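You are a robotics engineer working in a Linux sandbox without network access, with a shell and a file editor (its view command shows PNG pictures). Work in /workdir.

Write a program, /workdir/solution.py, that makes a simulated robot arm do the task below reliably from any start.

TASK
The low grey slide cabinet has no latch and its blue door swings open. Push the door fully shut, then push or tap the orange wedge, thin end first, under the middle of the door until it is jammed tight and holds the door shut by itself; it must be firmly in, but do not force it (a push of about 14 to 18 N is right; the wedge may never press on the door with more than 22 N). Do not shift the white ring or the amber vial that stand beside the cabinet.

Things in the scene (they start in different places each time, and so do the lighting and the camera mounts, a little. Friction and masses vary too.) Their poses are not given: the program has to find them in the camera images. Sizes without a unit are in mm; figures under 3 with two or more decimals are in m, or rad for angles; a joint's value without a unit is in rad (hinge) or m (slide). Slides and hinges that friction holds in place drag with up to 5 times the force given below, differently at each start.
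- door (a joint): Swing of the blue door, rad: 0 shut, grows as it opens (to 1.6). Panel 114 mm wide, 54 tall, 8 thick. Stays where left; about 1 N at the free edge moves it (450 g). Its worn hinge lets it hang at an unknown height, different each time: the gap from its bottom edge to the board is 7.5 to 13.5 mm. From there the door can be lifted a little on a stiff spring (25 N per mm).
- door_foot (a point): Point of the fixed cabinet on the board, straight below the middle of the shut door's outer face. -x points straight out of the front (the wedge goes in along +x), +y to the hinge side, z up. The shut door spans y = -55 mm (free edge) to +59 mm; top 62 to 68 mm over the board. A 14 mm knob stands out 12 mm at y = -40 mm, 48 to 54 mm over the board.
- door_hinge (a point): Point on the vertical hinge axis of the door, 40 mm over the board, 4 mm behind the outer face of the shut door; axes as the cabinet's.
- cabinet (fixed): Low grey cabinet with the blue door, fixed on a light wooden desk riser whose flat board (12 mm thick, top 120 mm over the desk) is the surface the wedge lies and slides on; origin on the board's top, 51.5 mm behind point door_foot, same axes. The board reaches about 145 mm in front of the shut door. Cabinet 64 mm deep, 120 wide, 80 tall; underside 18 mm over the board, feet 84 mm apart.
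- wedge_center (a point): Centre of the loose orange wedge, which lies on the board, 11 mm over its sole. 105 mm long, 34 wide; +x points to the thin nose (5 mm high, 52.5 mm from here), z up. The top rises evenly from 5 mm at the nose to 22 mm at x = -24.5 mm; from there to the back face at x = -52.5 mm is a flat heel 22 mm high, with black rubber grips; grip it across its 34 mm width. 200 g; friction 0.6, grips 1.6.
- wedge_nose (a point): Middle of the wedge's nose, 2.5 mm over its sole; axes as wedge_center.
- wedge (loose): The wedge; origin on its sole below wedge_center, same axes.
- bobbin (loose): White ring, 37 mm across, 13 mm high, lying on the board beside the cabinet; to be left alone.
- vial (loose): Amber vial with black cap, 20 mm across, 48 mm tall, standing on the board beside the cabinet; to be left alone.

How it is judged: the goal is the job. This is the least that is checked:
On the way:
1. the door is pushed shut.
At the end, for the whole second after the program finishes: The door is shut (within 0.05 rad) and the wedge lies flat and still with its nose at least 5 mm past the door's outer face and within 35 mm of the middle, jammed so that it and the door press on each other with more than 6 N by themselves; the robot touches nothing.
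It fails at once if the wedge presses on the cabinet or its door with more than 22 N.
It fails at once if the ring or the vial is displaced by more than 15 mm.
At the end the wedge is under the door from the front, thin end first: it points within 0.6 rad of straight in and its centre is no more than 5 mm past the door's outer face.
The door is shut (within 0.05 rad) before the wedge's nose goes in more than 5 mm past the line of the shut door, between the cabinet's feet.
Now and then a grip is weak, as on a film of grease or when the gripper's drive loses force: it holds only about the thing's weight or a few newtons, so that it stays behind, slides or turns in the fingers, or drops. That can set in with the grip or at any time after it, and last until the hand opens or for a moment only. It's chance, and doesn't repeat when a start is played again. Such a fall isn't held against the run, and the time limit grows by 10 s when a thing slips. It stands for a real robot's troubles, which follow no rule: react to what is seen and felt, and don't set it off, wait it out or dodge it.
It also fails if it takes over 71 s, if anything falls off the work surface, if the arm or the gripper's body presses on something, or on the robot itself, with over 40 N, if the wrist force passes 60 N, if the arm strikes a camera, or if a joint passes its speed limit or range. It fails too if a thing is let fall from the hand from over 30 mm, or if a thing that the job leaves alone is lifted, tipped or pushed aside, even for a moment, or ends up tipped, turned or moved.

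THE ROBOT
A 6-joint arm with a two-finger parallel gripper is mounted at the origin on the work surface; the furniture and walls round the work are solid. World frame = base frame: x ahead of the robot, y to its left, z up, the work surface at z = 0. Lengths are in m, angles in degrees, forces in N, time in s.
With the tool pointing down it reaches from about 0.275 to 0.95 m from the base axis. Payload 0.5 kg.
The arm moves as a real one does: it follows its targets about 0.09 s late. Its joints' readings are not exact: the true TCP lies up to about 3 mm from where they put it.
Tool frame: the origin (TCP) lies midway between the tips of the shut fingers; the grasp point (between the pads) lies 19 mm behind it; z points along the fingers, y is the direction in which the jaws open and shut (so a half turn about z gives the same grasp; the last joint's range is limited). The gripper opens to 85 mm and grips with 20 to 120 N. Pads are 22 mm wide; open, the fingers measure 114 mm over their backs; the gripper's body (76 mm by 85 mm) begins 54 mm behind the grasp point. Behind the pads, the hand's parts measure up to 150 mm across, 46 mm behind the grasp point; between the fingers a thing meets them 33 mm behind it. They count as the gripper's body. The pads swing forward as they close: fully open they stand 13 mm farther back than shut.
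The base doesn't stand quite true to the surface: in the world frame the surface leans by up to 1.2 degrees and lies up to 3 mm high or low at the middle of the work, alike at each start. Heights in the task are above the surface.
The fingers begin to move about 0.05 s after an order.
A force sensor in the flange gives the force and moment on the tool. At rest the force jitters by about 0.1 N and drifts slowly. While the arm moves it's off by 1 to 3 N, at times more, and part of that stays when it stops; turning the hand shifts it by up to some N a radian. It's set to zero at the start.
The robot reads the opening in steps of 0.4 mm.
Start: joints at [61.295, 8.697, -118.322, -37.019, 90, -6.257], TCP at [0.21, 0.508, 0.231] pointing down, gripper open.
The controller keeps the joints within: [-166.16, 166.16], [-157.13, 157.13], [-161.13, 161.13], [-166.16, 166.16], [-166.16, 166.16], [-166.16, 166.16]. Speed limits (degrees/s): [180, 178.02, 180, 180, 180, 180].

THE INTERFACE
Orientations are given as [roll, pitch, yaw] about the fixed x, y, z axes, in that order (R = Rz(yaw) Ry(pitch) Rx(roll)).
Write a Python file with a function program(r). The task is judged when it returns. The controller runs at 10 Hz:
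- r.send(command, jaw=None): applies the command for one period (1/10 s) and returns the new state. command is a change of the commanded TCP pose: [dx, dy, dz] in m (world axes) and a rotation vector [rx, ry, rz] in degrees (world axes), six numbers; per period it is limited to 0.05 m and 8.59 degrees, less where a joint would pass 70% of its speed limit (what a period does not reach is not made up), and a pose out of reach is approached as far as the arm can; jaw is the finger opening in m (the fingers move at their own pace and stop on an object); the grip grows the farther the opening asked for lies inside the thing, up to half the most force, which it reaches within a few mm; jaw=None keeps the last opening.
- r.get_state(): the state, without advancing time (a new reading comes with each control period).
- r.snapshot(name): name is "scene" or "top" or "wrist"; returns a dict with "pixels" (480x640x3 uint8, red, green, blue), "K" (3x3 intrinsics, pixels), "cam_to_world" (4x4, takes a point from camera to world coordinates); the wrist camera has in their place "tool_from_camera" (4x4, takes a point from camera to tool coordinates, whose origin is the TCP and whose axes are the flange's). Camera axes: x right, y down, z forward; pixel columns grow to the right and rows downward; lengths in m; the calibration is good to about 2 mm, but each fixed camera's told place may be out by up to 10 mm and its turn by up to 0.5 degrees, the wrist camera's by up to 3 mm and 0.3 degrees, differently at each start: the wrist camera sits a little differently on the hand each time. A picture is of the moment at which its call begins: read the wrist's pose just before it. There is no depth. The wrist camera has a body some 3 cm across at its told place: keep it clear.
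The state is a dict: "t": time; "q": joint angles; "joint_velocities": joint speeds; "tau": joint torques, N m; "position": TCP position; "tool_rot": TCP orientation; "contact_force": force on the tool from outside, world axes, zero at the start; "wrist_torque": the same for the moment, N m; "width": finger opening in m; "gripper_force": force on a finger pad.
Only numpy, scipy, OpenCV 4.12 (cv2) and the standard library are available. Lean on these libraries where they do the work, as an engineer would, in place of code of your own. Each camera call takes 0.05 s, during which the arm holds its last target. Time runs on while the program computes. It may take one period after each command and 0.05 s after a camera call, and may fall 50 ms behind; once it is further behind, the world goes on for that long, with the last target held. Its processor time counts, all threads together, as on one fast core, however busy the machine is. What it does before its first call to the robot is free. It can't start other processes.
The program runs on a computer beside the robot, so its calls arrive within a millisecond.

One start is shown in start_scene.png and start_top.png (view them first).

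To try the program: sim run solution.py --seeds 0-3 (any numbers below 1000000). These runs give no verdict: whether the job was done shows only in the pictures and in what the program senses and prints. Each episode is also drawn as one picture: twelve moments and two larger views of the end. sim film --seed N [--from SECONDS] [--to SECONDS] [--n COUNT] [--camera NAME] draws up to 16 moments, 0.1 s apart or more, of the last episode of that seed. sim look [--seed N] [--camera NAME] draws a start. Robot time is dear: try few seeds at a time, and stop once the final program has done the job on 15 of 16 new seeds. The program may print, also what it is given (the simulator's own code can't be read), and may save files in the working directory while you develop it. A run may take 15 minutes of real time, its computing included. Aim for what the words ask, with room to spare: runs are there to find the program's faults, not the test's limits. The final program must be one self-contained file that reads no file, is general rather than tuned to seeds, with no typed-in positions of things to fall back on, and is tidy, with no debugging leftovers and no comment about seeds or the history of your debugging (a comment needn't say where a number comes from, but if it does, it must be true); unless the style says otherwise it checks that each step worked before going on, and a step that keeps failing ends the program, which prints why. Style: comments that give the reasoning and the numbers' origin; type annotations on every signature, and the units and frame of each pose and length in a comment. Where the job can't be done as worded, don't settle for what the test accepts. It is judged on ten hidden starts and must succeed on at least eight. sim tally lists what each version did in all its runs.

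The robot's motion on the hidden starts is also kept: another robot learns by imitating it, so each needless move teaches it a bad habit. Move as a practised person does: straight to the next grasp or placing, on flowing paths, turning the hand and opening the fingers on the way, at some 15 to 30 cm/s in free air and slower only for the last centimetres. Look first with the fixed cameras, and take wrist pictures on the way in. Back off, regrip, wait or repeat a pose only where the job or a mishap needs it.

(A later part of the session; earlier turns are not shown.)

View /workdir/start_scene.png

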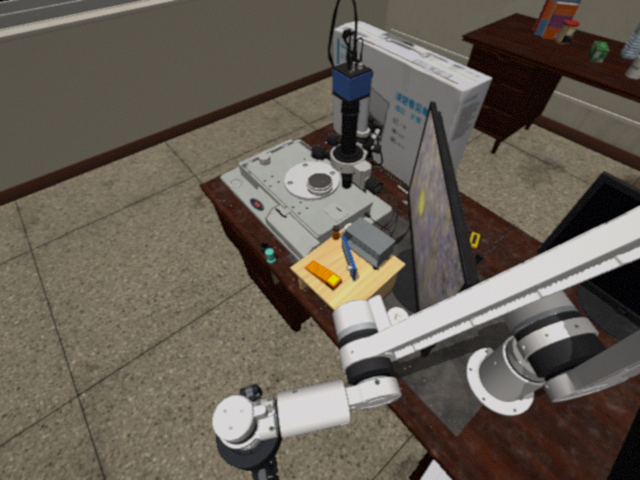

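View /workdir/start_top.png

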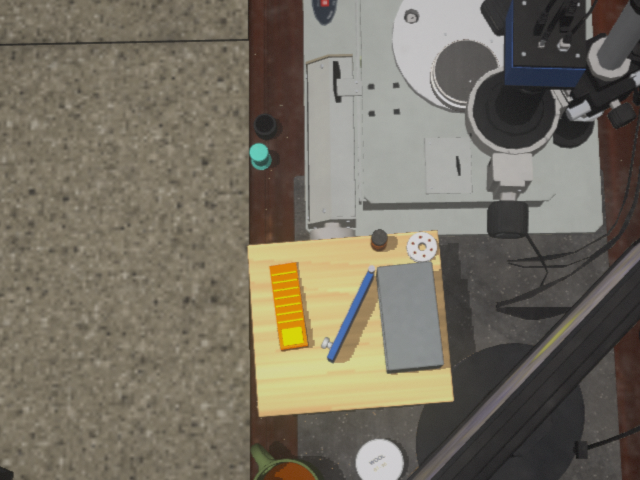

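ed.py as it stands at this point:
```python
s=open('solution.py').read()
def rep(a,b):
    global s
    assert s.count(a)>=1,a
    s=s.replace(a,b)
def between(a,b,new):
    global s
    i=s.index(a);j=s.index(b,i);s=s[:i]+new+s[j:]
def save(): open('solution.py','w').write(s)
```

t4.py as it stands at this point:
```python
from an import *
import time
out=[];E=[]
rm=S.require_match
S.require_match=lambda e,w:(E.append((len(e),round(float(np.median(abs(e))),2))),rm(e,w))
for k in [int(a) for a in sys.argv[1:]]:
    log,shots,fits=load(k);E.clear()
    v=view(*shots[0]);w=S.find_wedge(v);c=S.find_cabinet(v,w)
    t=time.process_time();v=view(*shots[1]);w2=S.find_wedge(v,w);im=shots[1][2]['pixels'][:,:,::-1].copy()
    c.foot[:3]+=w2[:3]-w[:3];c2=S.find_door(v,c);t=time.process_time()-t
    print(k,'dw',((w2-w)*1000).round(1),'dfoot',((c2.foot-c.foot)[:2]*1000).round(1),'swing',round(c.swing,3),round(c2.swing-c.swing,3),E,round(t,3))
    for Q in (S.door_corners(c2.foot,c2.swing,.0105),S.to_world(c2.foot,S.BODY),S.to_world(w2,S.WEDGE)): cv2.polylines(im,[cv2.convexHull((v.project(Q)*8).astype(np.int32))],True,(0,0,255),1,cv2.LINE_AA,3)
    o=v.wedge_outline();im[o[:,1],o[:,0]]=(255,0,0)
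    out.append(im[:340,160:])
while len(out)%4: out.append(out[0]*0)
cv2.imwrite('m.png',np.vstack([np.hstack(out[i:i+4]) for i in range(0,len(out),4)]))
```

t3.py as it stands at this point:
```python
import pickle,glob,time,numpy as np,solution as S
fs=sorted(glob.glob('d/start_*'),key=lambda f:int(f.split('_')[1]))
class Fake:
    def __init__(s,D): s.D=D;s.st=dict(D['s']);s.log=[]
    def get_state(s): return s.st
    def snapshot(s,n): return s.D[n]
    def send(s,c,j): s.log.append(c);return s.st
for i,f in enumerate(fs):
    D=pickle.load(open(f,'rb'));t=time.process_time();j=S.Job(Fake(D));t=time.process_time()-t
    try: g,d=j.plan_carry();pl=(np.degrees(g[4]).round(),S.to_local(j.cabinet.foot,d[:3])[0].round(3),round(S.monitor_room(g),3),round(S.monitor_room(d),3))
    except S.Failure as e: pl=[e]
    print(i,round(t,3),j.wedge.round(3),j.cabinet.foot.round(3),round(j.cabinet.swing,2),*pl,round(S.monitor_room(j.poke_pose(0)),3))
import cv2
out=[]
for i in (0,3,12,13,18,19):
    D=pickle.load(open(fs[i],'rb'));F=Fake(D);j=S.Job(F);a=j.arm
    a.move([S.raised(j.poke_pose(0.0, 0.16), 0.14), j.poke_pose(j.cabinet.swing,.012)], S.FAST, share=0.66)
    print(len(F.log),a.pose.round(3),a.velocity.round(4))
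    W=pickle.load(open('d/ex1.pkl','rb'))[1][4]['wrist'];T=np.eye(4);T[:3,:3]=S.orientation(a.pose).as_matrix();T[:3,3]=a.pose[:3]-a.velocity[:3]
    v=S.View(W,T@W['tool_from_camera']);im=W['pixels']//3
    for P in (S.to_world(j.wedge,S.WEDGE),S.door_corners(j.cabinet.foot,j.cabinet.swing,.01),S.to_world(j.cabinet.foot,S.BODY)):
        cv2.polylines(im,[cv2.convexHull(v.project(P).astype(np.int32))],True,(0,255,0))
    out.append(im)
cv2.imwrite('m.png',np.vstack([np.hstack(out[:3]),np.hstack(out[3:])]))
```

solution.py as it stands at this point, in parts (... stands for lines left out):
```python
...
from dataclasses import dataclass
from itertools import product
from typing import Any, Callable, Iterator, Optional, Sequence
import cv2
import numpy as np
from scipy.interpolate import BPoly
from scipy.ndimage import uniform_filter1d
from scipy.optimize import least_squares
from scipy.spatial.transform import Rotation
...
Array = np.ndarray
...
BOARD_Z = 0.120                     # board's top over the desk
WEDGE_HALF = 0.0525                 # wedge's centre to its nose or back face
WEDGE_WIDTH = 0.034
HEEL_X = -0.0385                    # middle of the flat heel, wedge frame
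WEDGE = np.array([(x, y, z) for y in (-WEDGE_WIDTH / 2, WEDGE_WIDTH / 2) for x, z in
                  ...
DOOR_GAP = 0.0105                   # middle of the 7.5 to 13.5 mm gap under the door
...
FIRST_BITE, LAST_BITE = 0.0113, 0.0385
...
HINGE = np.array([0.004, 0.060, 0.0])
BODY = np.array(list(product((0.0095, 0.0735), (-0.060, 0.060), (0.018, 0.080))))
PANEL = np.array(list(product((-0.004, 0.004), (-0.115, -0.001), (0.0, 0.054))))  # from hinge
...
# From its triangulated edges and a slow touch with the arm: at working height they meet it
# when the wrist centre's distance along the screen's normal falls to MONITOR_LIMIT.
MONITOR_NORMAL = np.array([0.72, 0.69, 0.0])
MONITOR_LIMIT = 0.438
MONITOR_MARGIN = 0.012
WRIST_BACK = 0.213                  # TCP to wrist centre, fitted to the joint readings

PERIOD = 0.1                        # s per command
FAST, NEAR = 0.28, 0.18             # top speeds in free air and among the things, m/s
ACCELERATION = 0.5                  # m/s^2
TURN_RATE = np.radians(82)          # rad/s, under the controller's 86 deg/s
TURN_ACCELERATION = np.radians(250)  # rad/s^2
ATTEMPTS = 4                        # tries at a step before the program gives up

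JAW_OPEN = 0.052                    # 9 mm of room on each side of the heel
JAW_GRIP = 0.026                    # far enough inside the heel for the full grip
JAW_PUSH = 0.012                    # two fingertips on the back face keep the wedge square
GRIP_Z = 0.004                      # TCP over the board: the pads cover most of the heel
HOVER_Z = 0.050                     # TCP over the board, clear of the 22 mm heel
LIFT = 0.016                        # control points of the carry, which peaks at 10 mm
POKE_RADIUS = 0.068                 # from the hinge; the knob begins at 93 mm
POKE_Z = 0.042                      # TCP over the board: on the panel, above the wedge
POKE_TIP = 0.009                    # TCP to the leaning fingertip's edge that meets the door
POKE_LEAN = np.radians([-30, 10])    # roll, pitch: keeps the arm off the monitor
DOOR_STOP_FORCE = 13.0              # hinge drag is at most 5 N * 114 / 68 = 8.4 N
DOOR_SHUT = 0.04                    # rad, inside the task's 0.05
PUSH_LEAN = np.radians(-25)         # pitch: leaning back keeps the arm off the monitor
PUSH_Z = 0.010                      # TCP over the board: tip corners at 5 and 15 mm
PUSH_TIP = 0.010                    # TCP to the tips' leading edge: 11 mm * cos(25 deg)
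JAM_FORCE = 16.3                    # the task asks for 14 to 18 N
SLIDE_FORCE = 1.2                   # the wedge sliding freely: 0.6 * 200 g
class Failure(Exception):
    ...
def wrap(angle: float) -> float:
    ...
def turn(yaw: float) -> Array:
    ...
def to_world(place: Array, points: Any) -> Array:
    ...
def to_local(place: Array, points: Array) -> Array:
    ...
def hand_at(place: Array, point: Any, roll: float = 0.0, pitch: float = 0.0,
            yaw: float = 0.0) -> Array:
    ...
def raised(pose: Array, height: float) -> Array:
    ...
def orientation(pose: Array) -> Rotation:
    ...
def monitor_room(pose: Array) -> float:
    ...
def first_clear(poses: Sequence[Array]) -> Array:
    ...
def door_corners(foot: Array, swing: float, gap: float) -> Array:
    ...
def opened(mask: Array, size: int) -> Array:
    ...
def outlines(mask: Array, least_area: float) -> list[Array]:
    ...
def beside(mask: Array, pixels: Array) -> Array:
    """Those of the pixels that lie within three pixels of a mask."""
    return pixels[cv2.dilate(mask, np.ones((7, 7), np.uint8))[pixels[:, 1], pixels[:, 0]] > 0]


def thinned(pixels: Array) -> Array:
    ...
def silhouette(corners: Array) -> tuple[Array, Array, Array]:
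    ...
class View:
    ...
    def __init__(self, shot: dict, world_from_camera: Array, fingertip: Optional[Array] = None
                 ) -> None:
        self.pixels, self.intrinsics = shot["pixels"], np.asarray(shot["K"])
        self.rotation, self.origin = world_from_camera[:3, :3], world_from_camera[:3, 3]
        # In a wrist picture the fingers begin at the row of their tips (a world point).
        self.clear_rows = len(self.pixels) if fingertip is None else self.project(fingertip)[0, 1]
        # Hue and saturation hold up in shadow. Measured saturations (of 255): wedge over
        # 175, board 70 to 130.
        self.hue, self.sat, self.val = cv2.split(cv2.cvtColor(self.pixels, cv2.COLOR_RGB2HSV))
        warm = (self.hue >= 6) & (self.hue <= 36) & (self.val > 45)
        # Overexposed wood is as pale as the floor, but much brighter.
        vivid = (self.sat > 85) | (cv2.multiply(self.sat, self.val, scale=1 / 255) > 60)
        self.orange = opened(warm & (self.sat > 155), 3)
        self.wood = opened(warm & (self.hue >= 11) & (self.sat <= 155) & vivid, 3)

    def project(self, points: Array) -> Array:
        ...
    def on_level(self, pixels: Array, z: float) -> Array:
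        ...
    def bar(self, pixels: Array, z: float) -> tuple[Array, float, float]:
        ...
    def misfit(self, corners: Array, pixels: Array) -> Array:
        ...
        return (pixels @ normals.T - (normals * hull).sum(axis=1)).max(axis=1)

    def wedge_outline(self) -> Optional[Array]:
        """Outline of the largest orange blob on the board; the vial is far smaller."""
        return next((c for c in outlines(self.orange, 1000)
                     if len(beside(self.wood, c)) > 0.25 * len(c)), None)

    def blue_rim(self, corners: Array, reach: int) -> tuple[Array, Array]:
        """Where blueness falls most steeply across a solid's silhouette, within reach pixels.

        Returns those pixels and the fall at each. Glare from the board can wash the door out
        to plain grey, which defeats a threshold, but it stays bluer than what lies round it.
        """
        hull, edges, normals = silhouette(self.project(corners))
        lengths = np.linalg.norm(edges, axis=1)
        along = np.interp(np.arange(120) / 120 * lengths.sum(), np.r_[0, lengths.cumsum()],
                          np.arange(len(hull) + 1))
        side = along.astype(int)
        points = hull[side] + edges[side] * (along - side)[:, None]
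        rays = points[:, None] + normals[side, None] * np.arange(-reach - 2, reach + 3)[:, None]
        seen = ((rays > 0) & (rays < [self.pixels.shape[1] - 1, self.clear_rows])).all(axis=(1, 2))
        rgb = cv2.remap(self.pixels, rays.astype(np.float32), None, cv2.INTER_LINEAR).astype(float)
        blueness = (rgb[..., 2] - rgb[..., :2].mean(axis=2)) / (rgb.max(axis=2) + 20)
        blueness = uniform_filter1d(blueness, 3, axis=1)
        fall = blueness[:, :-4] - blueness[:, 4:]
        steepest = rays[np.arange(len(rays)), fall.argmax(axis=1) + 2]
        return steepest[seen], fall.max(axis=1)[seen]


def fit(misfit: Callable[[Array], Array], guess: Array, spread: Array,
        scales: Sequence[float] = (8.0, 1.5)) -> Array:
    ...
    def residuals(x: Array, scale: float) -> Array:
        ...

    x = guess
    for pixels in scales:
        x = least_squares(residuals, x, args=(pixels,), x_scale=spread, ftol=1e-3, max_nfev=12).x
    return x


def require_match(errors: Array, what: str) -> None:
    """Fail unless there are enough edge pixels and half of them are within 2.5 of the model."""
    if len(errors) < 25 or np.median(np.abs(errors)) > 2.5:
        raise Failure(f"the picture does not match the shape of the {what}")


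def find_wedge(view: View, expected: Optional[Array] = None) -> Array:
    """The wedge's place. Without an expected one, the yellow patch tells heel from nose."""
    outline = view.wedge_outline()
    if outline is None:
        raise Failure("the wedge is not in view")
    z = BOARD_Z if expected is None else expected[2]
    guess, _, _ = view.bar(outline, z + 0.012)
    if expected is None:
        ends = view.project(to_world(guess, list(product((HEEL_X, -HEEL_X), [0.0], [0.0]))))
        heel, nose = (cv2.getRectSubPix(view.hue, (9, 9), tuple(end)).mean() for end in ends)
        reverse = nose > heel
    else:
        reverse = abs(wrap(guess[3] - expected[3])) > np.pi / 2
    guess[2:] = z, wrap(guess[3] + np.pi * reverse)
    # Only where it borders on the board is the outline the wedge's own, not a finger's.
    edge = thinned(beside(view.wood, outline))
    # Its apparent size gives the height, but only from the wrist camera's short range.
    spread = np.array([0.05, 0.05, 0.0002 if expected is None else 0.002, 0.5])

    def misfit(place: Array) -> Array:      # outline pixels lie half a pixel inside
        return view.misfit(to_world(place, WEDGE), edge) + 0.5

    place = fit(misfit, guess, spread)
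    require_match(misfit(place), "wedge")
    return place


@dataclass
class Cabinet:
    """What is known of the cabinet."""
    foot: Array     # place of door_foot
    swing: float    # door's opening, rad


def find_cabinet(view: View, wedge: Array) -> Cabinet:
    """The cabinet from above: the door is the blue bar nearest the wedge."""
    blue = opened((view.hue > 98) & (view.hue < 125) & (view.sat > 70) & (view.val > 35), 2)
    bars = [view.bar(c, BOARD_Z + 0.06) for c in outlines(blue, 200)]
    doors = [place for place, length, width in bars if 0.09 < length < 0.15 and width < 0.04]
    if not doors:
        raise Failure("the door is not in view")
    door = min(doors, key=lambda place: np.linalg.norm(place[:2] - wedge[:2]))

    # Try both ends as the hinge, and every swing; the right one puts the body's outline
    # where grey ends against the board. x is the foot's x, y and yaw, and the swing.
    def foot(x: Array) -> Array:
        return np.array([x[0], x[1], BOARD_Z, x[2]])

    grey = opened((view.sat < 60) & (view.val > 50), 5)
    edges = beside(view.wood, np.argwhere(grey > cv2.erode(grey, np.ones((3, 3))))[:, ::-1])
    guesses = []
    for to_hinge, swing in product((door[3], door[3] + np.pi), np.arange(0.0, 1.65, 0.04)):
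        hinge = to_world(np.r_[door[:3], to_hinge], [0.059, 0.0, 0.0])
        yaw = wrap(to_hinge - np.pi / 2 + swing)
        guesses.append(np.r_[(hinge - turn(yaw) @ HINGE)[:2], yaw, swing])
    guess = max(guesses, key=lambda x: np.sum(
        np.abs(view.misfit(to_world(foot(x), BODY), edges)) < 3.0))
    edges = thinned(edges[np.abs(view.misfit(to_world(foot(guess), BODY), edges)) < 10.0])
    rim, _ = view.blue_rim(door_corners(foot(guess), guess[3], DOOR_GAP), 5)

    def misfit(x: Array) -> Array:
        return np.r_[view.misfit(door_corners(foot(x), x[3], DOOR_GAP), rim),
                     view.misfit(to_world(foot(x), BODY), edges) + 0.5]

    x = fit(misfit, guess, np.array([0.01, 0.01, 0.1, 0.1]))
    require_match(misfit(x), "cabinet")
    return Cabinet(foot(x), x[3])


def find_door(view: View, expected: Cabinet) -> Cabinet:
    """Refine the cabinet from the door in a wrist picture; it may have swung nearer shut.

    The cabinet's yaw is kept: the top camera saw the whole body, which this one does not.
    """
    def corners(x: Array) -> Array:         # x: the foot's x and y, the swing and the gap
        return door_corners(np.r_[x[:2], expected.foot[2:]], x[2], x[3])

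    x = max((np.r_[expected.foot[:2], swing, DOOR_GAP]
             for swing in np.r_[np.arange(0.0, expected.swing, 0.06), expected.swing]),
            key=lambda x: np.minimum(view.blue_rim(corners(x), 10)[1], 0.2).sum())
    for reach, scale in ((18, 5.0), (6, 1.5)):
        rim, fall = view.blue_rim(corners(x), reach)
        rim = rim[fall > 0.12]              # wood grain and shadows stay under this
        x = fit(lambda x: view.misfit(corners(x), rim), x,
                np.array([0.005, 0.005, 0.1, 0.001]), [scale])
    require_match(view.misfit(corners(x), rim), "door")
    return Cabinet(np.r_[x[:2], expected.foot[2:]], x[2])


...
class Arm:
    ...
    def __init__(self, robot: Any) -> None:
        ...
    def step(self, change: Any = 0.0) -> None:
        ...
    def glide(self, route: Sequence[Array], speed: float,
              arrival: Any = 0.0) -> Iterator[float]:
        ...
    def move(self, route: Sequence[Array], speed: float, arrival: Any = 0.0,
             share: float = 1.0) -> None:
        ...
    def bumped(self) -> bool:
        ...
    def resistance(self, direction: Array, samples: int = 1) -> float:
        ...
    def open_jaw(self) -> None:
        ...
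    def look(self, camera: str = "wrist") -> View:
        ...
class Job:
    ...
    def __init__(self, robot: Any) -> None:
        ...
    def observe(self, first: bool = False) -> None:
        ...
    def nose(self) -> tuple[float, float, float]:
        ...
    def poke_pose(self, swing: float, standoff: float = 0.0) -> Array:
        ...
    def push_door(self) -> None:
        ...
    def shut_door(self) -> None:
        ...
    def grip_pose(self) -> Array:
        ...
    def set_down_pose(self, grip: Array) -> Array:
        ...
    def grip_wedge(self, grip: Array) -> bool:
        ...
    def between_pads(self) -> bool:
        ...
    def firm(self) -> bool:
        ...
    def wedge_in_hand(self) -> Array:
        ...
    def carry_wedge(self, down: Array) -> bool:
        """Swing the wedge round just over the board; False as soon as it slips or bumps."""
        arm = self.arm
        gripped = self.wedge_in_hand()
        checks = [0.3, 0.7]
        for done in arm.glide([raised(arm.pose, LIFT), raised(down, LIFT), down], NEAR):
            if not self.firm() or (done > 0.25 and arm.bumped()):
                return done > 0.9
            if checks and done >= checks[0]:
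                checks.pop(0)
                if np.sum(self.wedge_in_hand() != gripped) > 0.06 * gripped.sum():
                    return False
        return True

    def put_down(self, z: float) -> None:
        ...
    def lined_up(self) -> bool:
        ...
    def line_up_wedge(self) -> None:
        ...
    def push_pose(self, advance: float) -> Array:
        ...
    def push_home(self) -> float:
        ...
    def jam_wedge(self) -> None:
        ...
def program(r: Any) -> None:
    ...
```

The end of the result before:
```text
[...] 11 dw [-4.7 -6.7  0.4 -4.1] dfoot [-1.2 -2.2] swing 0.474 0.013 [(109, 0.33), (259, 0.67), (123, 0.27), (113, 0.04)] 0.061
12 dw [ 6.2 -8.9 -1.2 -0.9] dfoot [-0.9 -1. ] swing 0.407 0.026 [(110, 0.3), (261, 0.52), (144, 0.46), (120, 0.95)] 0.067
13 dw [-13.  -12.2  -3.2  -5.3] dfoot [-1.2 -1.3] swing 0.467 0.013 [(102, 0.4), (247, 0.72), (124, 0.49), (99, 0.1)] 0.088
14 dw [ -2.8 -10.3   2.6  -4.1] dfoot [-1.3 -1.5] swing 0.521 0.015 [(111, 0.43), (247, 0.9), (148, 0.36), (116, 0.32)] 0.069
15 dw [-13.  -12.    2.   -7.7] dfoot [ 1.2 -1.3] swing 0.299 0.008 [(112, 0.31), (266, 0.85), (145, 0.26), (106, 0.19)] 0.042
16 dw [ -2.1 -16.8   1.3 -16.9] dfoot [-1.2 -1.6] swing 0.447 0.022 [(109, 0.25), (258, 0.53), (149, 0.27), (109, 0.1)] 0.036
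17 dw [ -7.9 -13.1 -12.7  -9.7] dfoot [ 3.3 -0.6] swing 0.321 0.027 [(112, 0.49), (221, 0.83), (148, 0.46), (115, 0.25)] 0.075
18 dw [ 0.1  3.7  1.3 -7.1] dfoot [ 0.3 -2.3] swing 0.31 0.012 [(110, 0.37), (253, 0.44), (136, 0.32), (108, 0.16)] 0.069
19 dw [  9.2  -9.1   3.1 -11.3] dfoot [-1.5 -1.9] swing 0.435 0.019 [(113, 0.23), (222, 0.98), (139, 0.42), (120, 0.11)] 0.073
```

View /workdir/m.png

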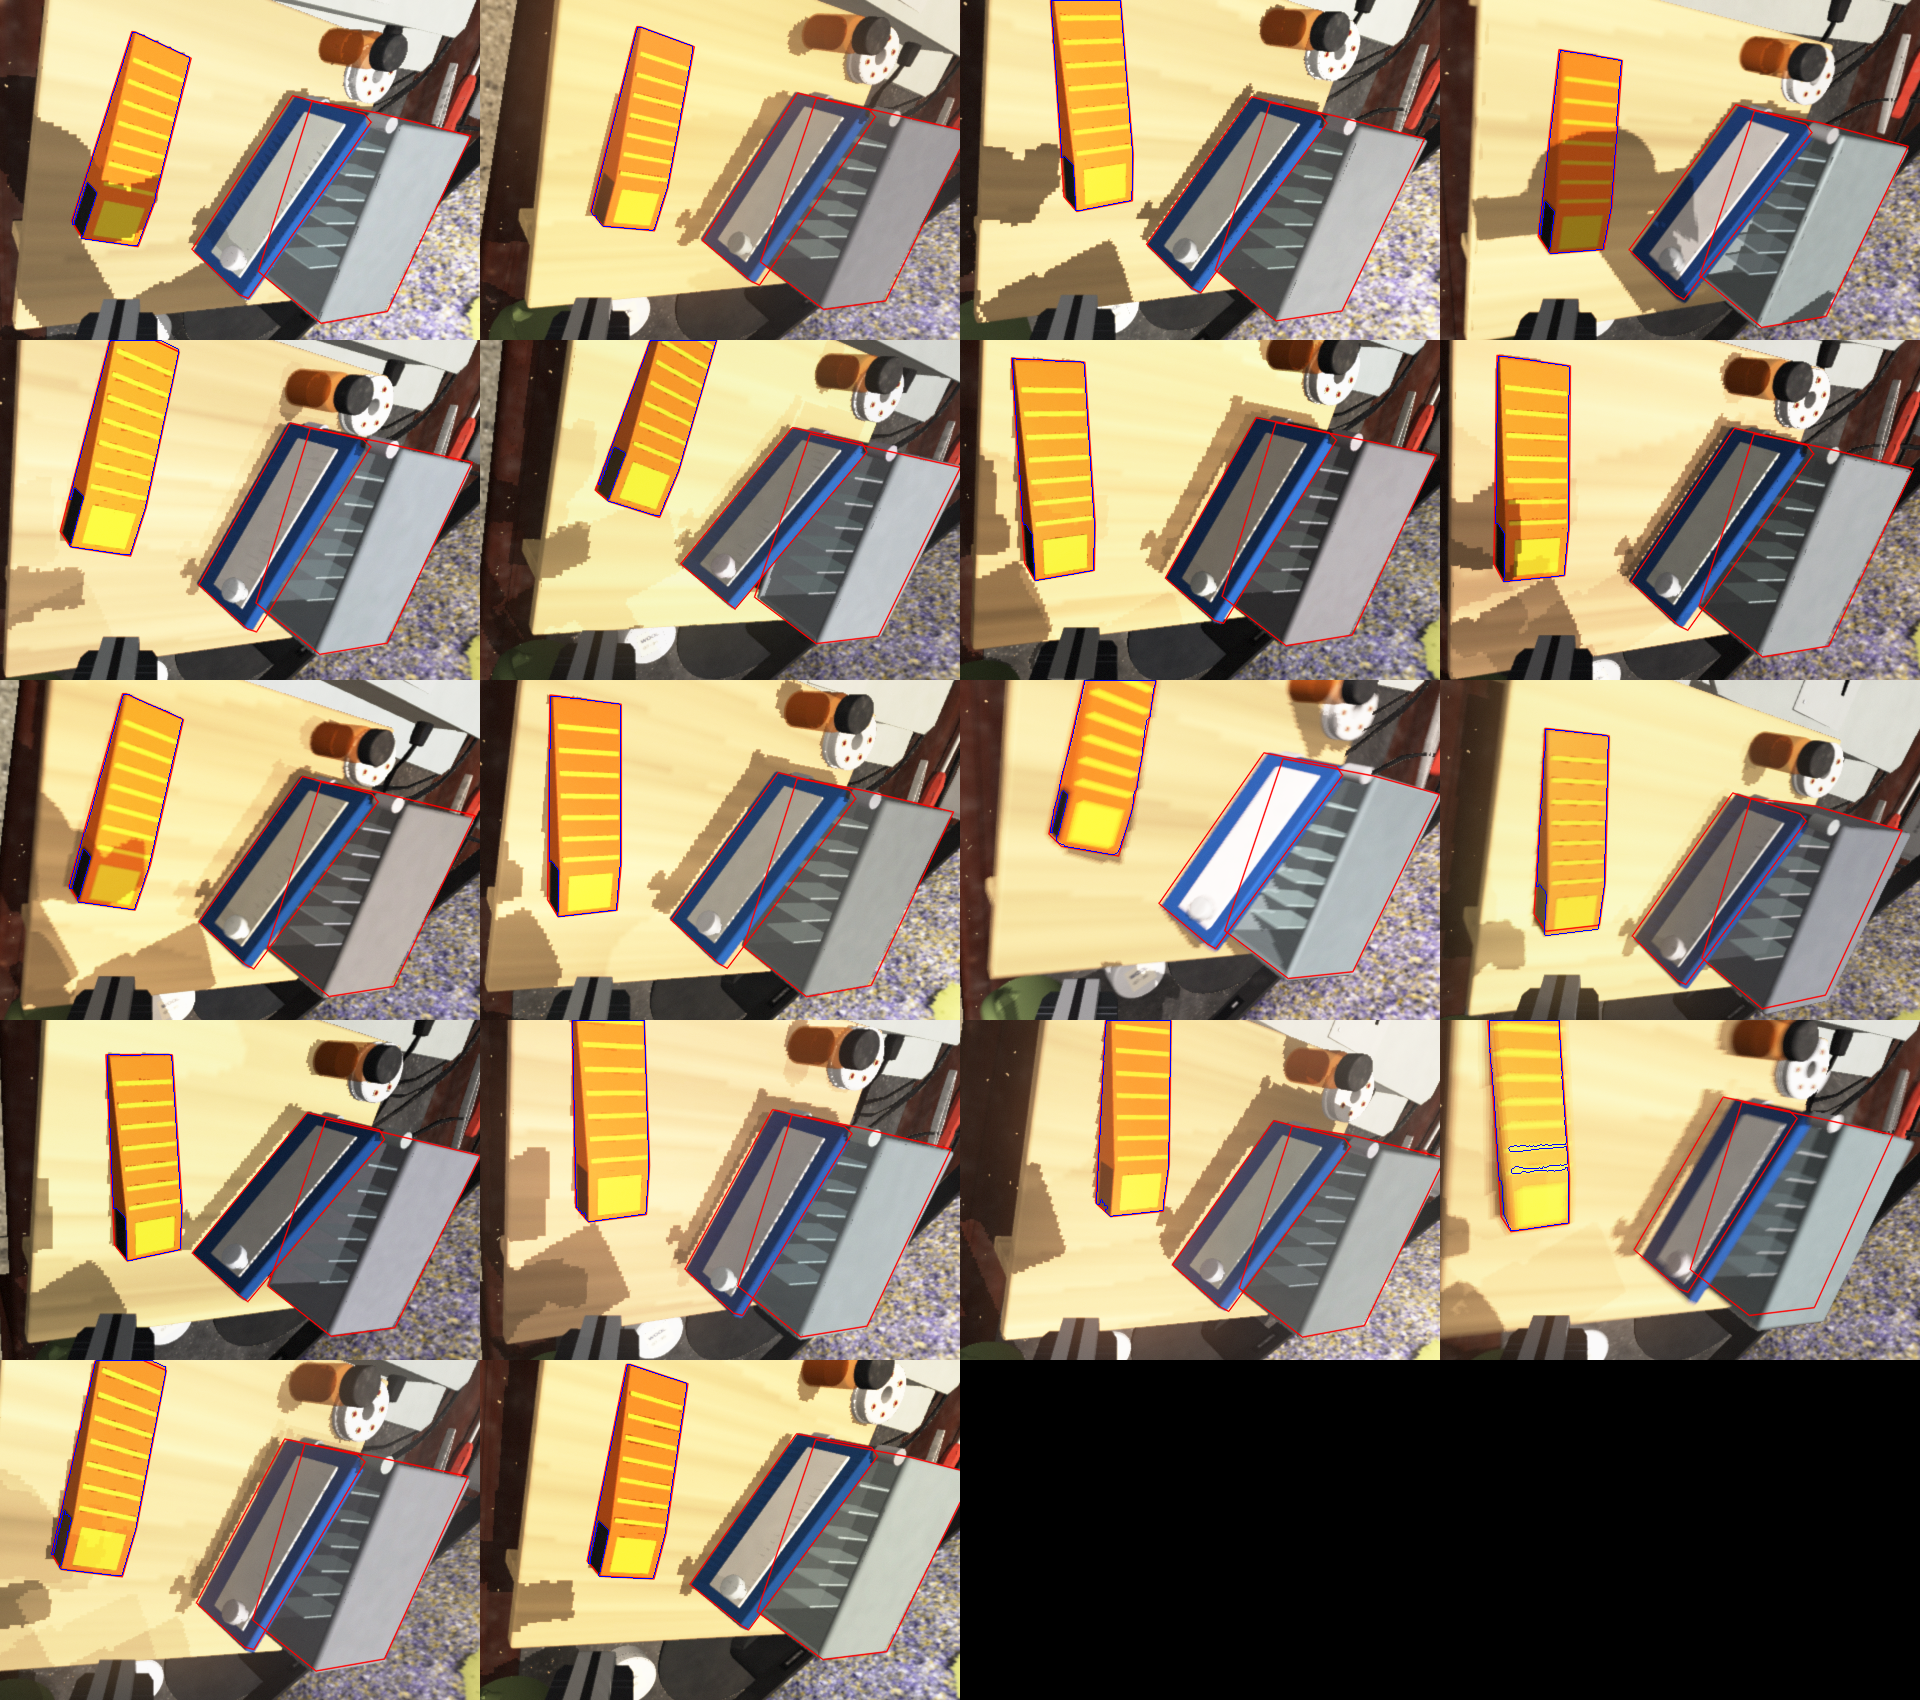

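```bash
cd /workdir; python3 - <<'E'
from ed import *
rep('''        # Hue and saturation hold up in shadow. Measured saturations (of 255): wedge over
        # 175, board 70 to 130.''','''        # Hue and saturation hold up in shadow. Measured saturations (of 255): board 70 to
        # 130, wedge over 160. Its yellow stripes can be paler, so the mask is closed over them.''')
rep("self.orange = opened(warm & (self.sat > 155), 3)","""self.orange = cv2.morphologyEx(opened(warm & (self.sat > 150), 3), cv2.MORPH_CLOSE,
                                       np.ones((11, 11), np.uint8))""")
rep("(self.sat <= 155)","(self.sat <= 150)")
between("    def blue_rim","        hull, edges, normals",'''    def rim(self, corners: Array, colour: Array, reach: int) -> tuple[Array, Array]:
        """Where a colour fades most steeply across a solid's silhouette, within reach pixels.

        Returns those pixels and the fall at each. Glare from the board can wash the door out
        to plain grey, which defeats a threshold, but it stays bluer than what lies round it.
        Dividing by the brightness hides the edges of shadows.
        """
''')
between("        seen = ((rays","\n\ndef fit(",'''        rays = rays[((rays > 0) & (rays < np.array(self.hue.shape[::-1]) - 1)).all(axis=(1, 2))]
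        if not len(rays):
            return np.empty((0, 2)), np.empty(0)
        rgb = cv2.remap(self.pixels, rays.astype(np.float32), None, cv2.INTER_LINEAR)
        strength = uniform_filter1d(rgb @ colour / (rgb.max(axis=2) + 20.0), 3, axis=1)
        fall = strength[:, :-4] - strength[:, 4:]
        return rays[np.arange(len(rays)), fall.argmax(axis=1) + 2], fall.max(axis=1)
''')
rep('''    return pixels[cv2.dilate(mask, np.ones((7, 7), np.uint8))[pixels[:, 1], pixels[:, 0]] > 0]''','''    columns, rows = np.rint(pixels).astype(int).T
    return pixels[cv2.dilate(mask, np.ones((7, 7), np.uint8))[rows, columns] > 0]''')
rep('''PERIOD = 0.1 ''','''BLUE = np.array([-0.5, -0.5, 1.0])  # weights of red, green and blue that bring out the door
ORANGE = np.array([1.0, 0.0, -1.0])  # and the wedge

PERIOD = 0.1 ''')
between("def fit(","def require_match",'''def fit(misfit: Callable[[Array], Array], guess: Array, spread: Array, scale: float,
        start: Optional[Array] = None) -> Array:
    """Robust fit of a silhouette to edge pixels.

    Moving a parameter from its guess by its spread costs as much as one pixel's error. Errors
    level off at scale pixels: a wide scale pulls in from afar, a narrow one drops strays.
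    """
    def residuals(x: Array) -> Array:
        return np.r_[np.arctan(misfit(x) / scale) * scale, (x - guess) / spread]

    return least_squares(residuals, guess if start is None else start, x_scale=spread,
                         ftol=1e-3, max_nfev=12).x


''')
between("    z = BOARD_Z if expected","@dataclass",'''    guess, _, _ = view.bar(outline, BOARD_Z + 0.012)
    if expected is None:
        ends = view.project(to_world(guess, [[HEEL_X, 0.0, 0.0], [-HEEL_X, 0.0, 0.0]]))
        heel, nose = (cv2.getRectSubPix(view.hue, (9, 9), tuple(end)).mean() for end in ends)
        reverse = nose > heel
    else:
        reverse = abs(wrap(guess[3] - expected[3])) > np.pi / 2
    guess[2:] = BOARD_Z, wrap(guess[3] + np.pi * reverse)
    # Its apparent size gives the board's height, but the camera's mount is as uncertain as
    # that height (3 mm), so the fit may take only a part of the difference.
    spread = np.array([0.05, 0.05, 0.0003, 0.5])

    def misfit(place: Array) -> Array:
        return view.misfit(to_world(place, WEDGE), edge)

    # Only where it borders on the board is an edge the wedge's own, not a finger's or the door's.
    edge = thinned(beside(view.wood, outline))
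    place = fit(misfit, guess, spread, 8.0)
    edge, fall = view.rim(to_world(place, WEDGE), ORANGE, 6)
    edge = beside(view.wood, edge[fall > EDGE_FALL])
    place = fit(misfit, guess, spread, 1.5, start=place)
    require_match(misfit(place), "wedge")
    return place


''')
rep("\nPERIOD = 0.1 ","EDGE_FALL = 0.10                    # least fall of such a colour that counts as an edge\n\nPERIOD = 0.1 ")
rep("view.blue_rim(door_corners(foot(guess), guess[3], DOOR_GAP), 5)","view.rim(door_corners(foot(guess), guess[3], DOOR_GAP), BLUE, 5)")
rep("np.array([0.01, 0.01, 0.1, 0.1]))","np.array([0.01, 0.01, 0.1, 0.1]), 2.0)")
between("    x = max((np.r_[expected.foot[:2]","    return Cabinet(np.r_[x[:2]",'''    def rim(x: Array, reach: int) -> Array:
        pixels, fall = view.rim(corners(x), BLUE, reach)
        return pixels[(fall > EDGE_FALL) & (pixels[:, 1] < view.clear_rows)]

    def misfit(x: Array) -> Array:
        return view.misfit(corners(x), edge)

    swings = np.r_[np.arange(0.0, expected.swing, 0.06), expected.swing]
    x = max((np.r_[expected.foot[:2], swing, DOOR_GAP] for swing in swings),
            key=lambda x: np.minimum(view.rim(corners(x), BLUE, 10)[1], 0.2).sum())
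    for reach, scale in ((18, 5.0), (6, 1.5)):
        edge = rim(x, reach)
        x = fit(misfit, x, np.array([0.005, 0.005, 0.1, 0.001]), scale)
    require_match(misfit(x), "door")
''')
rep('''                if np.sum(self.wedge_in_hand() != gripped) > 0.06 * gripped.sum():''','''                # Light and blur move the outline by a pixel or two; 7 are about 2 mm.
                if opened(self.wedge_in_hand() != gripped, 7).sum() > 300:''')
save()
E
OMP_NUM_THREADS=1 python3 t4.py 2 3 4 5 $(seq 6 19); sed -i 's/g,d=j.plan_carry()/g=j.grip_pose();d=j.set_down_pose(g)/' t3.py;  OMP_NUM_THREADS=1 python3 t3.py 2>&1| head -24;  python3 t4.py 2 3 12 13 17 18 7 15 >/dev/null
```

View /workdir/m.png

```text
2 dw [-10.4  -5.7   0.4   4.8] dfoot [-0.3  0.2] swing 0.423 0.0 [(120, 0.08), (253, 0.51), (114, 0.02), (106, 0.12)] 0.081
3 dw [  2.7 -15.2   0.7  -1.4] dfoot [-0.8 -2.4] swing 0.378 0.008 [(119, 0.14), (265, 0.76), (120, 0.3), (117, 0.2)] 0.078
4 dw [ -4.5   3.3   0.  -14.4] dfoot [-0.2 -0.6] swing 0.446 0.009 [(120, 0.01), (230, 0.39), (98, 0.12), (111, 0.11)] 0.084
5 dw [-13.9  -9.1   0.4 -12.4] dfoot [-1.5 -1.1] swing 0.467 0.015 [(120, 0.04), (242, 0.83), (113, 0.2), (104, 0.21)] 0.065
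6 dw [ -5.1  -2.3   0.5 -18.3] dfoot [ 0.8 -1.1] swing 0.322 0.016 [(120, 0.92), (246, 0.82), (94, 0.33), (113, 0.09)] 0.076
7 dw [ 5.6 -7.5 -0.  -0.4] dfoot [-0.7 -2.6] swing 0.533 0.009 [(120, 0.99), (241, 0.64), (82, 0.22), (120, 0.12)] 0.077
8 dw [ 0.4 -4.4  0.3 -4.6] dfoot [-0.  -3.4] swing 0.33 0.006 [(120, 0.01), (232, 0.51), (113, 0.26), (117, 0.36)] 0.064
9 dw [ -6.1  -3.7   0.5 -12.6] dfoot [-1.  -2.2] swing 0.422 0.016 [(120, 0.18), (237, 0.64), (110, 0.14), (115, 0.12)] 0.072
10 dw [ -3.5  -1.    0.3 -11.3] dfoot [-0.5 -2.8] swing 0.457 0.02 [(120, 0.06), (224, 0.69), (119, 0.52), (115, 0.22)] 0.078
11 dw [ -5.4  -6.9   0.4 -16.6] dfoot [-0.5 -1.9] swing 0.477 0.011 [(119, 0.52), (259, 0.72), (114, 0.15), (115, 0.06)] 0.081
12 dw [  6.5  -8.7   0.  -15. ] dfoot [-1.3 -1.2] swing 0.407 0.026 [(120, 0.65), (261, 0.53), (84, 0.35), (120, 0.89)] 0.051
13 dw [-12.8 -10.4   0.4  -5.7] dfoot [-1.4 -2.6] swing 0.468 0.015 [(112, 0.3), (247, 0.74), (115, 0.36), (102, 0.08)] 0.062
14 dw [ -4.  -11.2   0.5  -2.8] dfoot [ 0.1 -0.6] swing 0.525 0.009 [(119, 0.27), (247, 0.92), (109, 0.17), (118, 0.68)] 0.072
15 dw [-14.2 -12.5   0.8 -17.5] dfoot [ 2.4 -0.7] swing 0.298 0.011 [(119, 0.77), (266, 0.93), (89, 0.78), (108, 0.17)] 0.052
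16 dw [ -2.6 -17.3   0.5 -21.1] dfoot [-0.7 -0.9] swing 0.448 0.02 [(120, 0.03), (258, 0.54), (99, 0.47), (112, 0.14)] 0.067
17 dw [-3.2 -8.3 -0.3 -2.6] dfoot [-1.2 -5.3] swing 0.326 0.023 [(119, 0.91), (221, 0.99), (93, 0.51), (117, 0.24)] 0.047
18 dw [-0.6  3.5  0.5 -5.7] dfoot [ 0.9 -2.1] swing 0.31 0.015 [(120, 0.22), (253, 0.46), (98, 0.3), (111, 0.13)] 0.06
19 dw [  9.  -10.7   0.5 -12.3] dfoot [-1.3 -0.6] swing 0.437 0.015 [(119, 0.54), (222, 0.97), (115, 0.06), (120, 0.32)] 0.043
0 0.084 [ 0.514  0.172  0.12  -0.261] [ 0.486  0.076  0.12  -1.637] 0.42 0.0 -0.106 0.031 0.042 0.065
1 0.074 [ 0.462  0.21   0.12  -0.003] [ 0.449  0.109  0.12  -1.487] 0.38 0.0 -0.106 0.012 0.027 0.052
2 0.071 [ 0.499  0.17   0.12  -0.082] [ 0.469  0.077  0.12  -1.697] 0.47 0.0 -0.106 0.013 0.035 0.057
3 0.068 [0.479 0.162 0.12  0.207] [ 0.437  0.061  0.12  -1.596] 0.45 10.0 -0.146 0.018 0.011 0.017
4 0.079 [ 0.5    0.191  0.12  -0.174] [ 0.449  0.094  0.12  -1.54 ] 0.53 0.0 -0.106 0.031 0.021 0.045
5 0.069 [0.486 0.175 0.12  0.118] [ 0.467  0.058  0.12  -1.602] 0.33 4.0 -0.121 0.014 0.014 0.037
6 0.073 [ 0.514  0.173  0.12  -0.17 ] [ 0.478  0.072  0.12  -1.602] 0.32 0.0 -0.106 0.029 0.031 0.055
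7 0.079 [ 0.507  0.183  0.12  -0.02 ] [ 0.475  0.066  0.12  -1.675] 0.42 0.0 -0.106 0.026 0.031 0.053
8 0.075 [ 0.481  0.206  0.12  -0.092] [ 0.459  0.093  0.12  -1.496] 0.46 0.0 -0.106 0.025 0.024 0.049
9 0.071 [0.507 0.187 0.12  0.159] [ 0.492  0.08   0.12  -1.463] 0.47 0.0 -0.106 0.024 0.036 0.061
10 0.072 [ 0.491  0.181  0.12  -0.214] [ 0.433  0.085  0.12  -1.704] 0.41 0.0 -0.106 0.019 0.015 0.038
11 0.078 [0.514 0.187 0.12  0.077] [ 0.487  0.068  0.12  -1.594] 0.48 0.0 -0.106 0.032 0.035 0.059
12 0.08 [0.483 0.201 0.12  0.104] [ 0.454  0.102  0.12  -1.682] 0.53 0.0 -0.106 0.018 0.04 0.063
13 0.074 [0.542 0.203 0.12  0.064] [ 0.487  0.105  0.12  -1.67 ] 0.3 0.0 -0.106 0.063 0.066 0.089
14 0.068 [0.517 0.188 0.12  0.233] [ 0.477  0.085  0.12  -1.459] 0.45 0.0 -0.106 0.031 0.028 0.053
15 0.068 [0.52  0.212 0.12  0.068] [ 0.48   0.094  0.12  -1.667] 0.33 0.0 -0.106 0.053 0.052 0.075
16 0.069 [ 0.492  0.168  0.12  -0.117] [ 0.463  0.064  0.12  -1.549] 0.31 2.0 -0.116 0.013 0.013 0.035
17 0.074 [ 0.486  0.169  0.12  -0.044] [ 0.466  0.071  0.12  -1.582] 0.44 4.0 -0.111 0.013 0.014 0.044
18 0.073 [ 0.517  0.221  0.12  -0.247] [ 0.467  0.112  0.12  -1.639] 0.39 0.0 -0.106 0.066 0.054 0.077
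19 0.086 [0.463 0.196 0.12  0.173] [ 0.452  0.1    0.12  -1.442] 0.42 6.0 -0.121 0.017 0.015 0.044
20 0.071 [ 0.489  0.167  0.12  -0.053] [ 0.448  0.068  0.12  -1.577] 0.28 4.0 -0.136 0.013 0.015 0.029
21 0.078 [0.503 0.199 0.12  0.112] [ 0.452  0.1    0.12  -1.515] 0.3 0.0 -0.106 0.031 0.025 0.05
22 0.077 [ 0.475  0.181  0.12  -0.101] [ 0.45   0.07   0.12  -1.498] 0.29 4.0 -0.141 0.014 0.015 0.026
23 0.079 [ 0.523  0.188  0.12  -0.032] [ 0.483  0.084  0.12  -1.685] 0.46 0.0 -0.106 0.041 0.049 0.072
```

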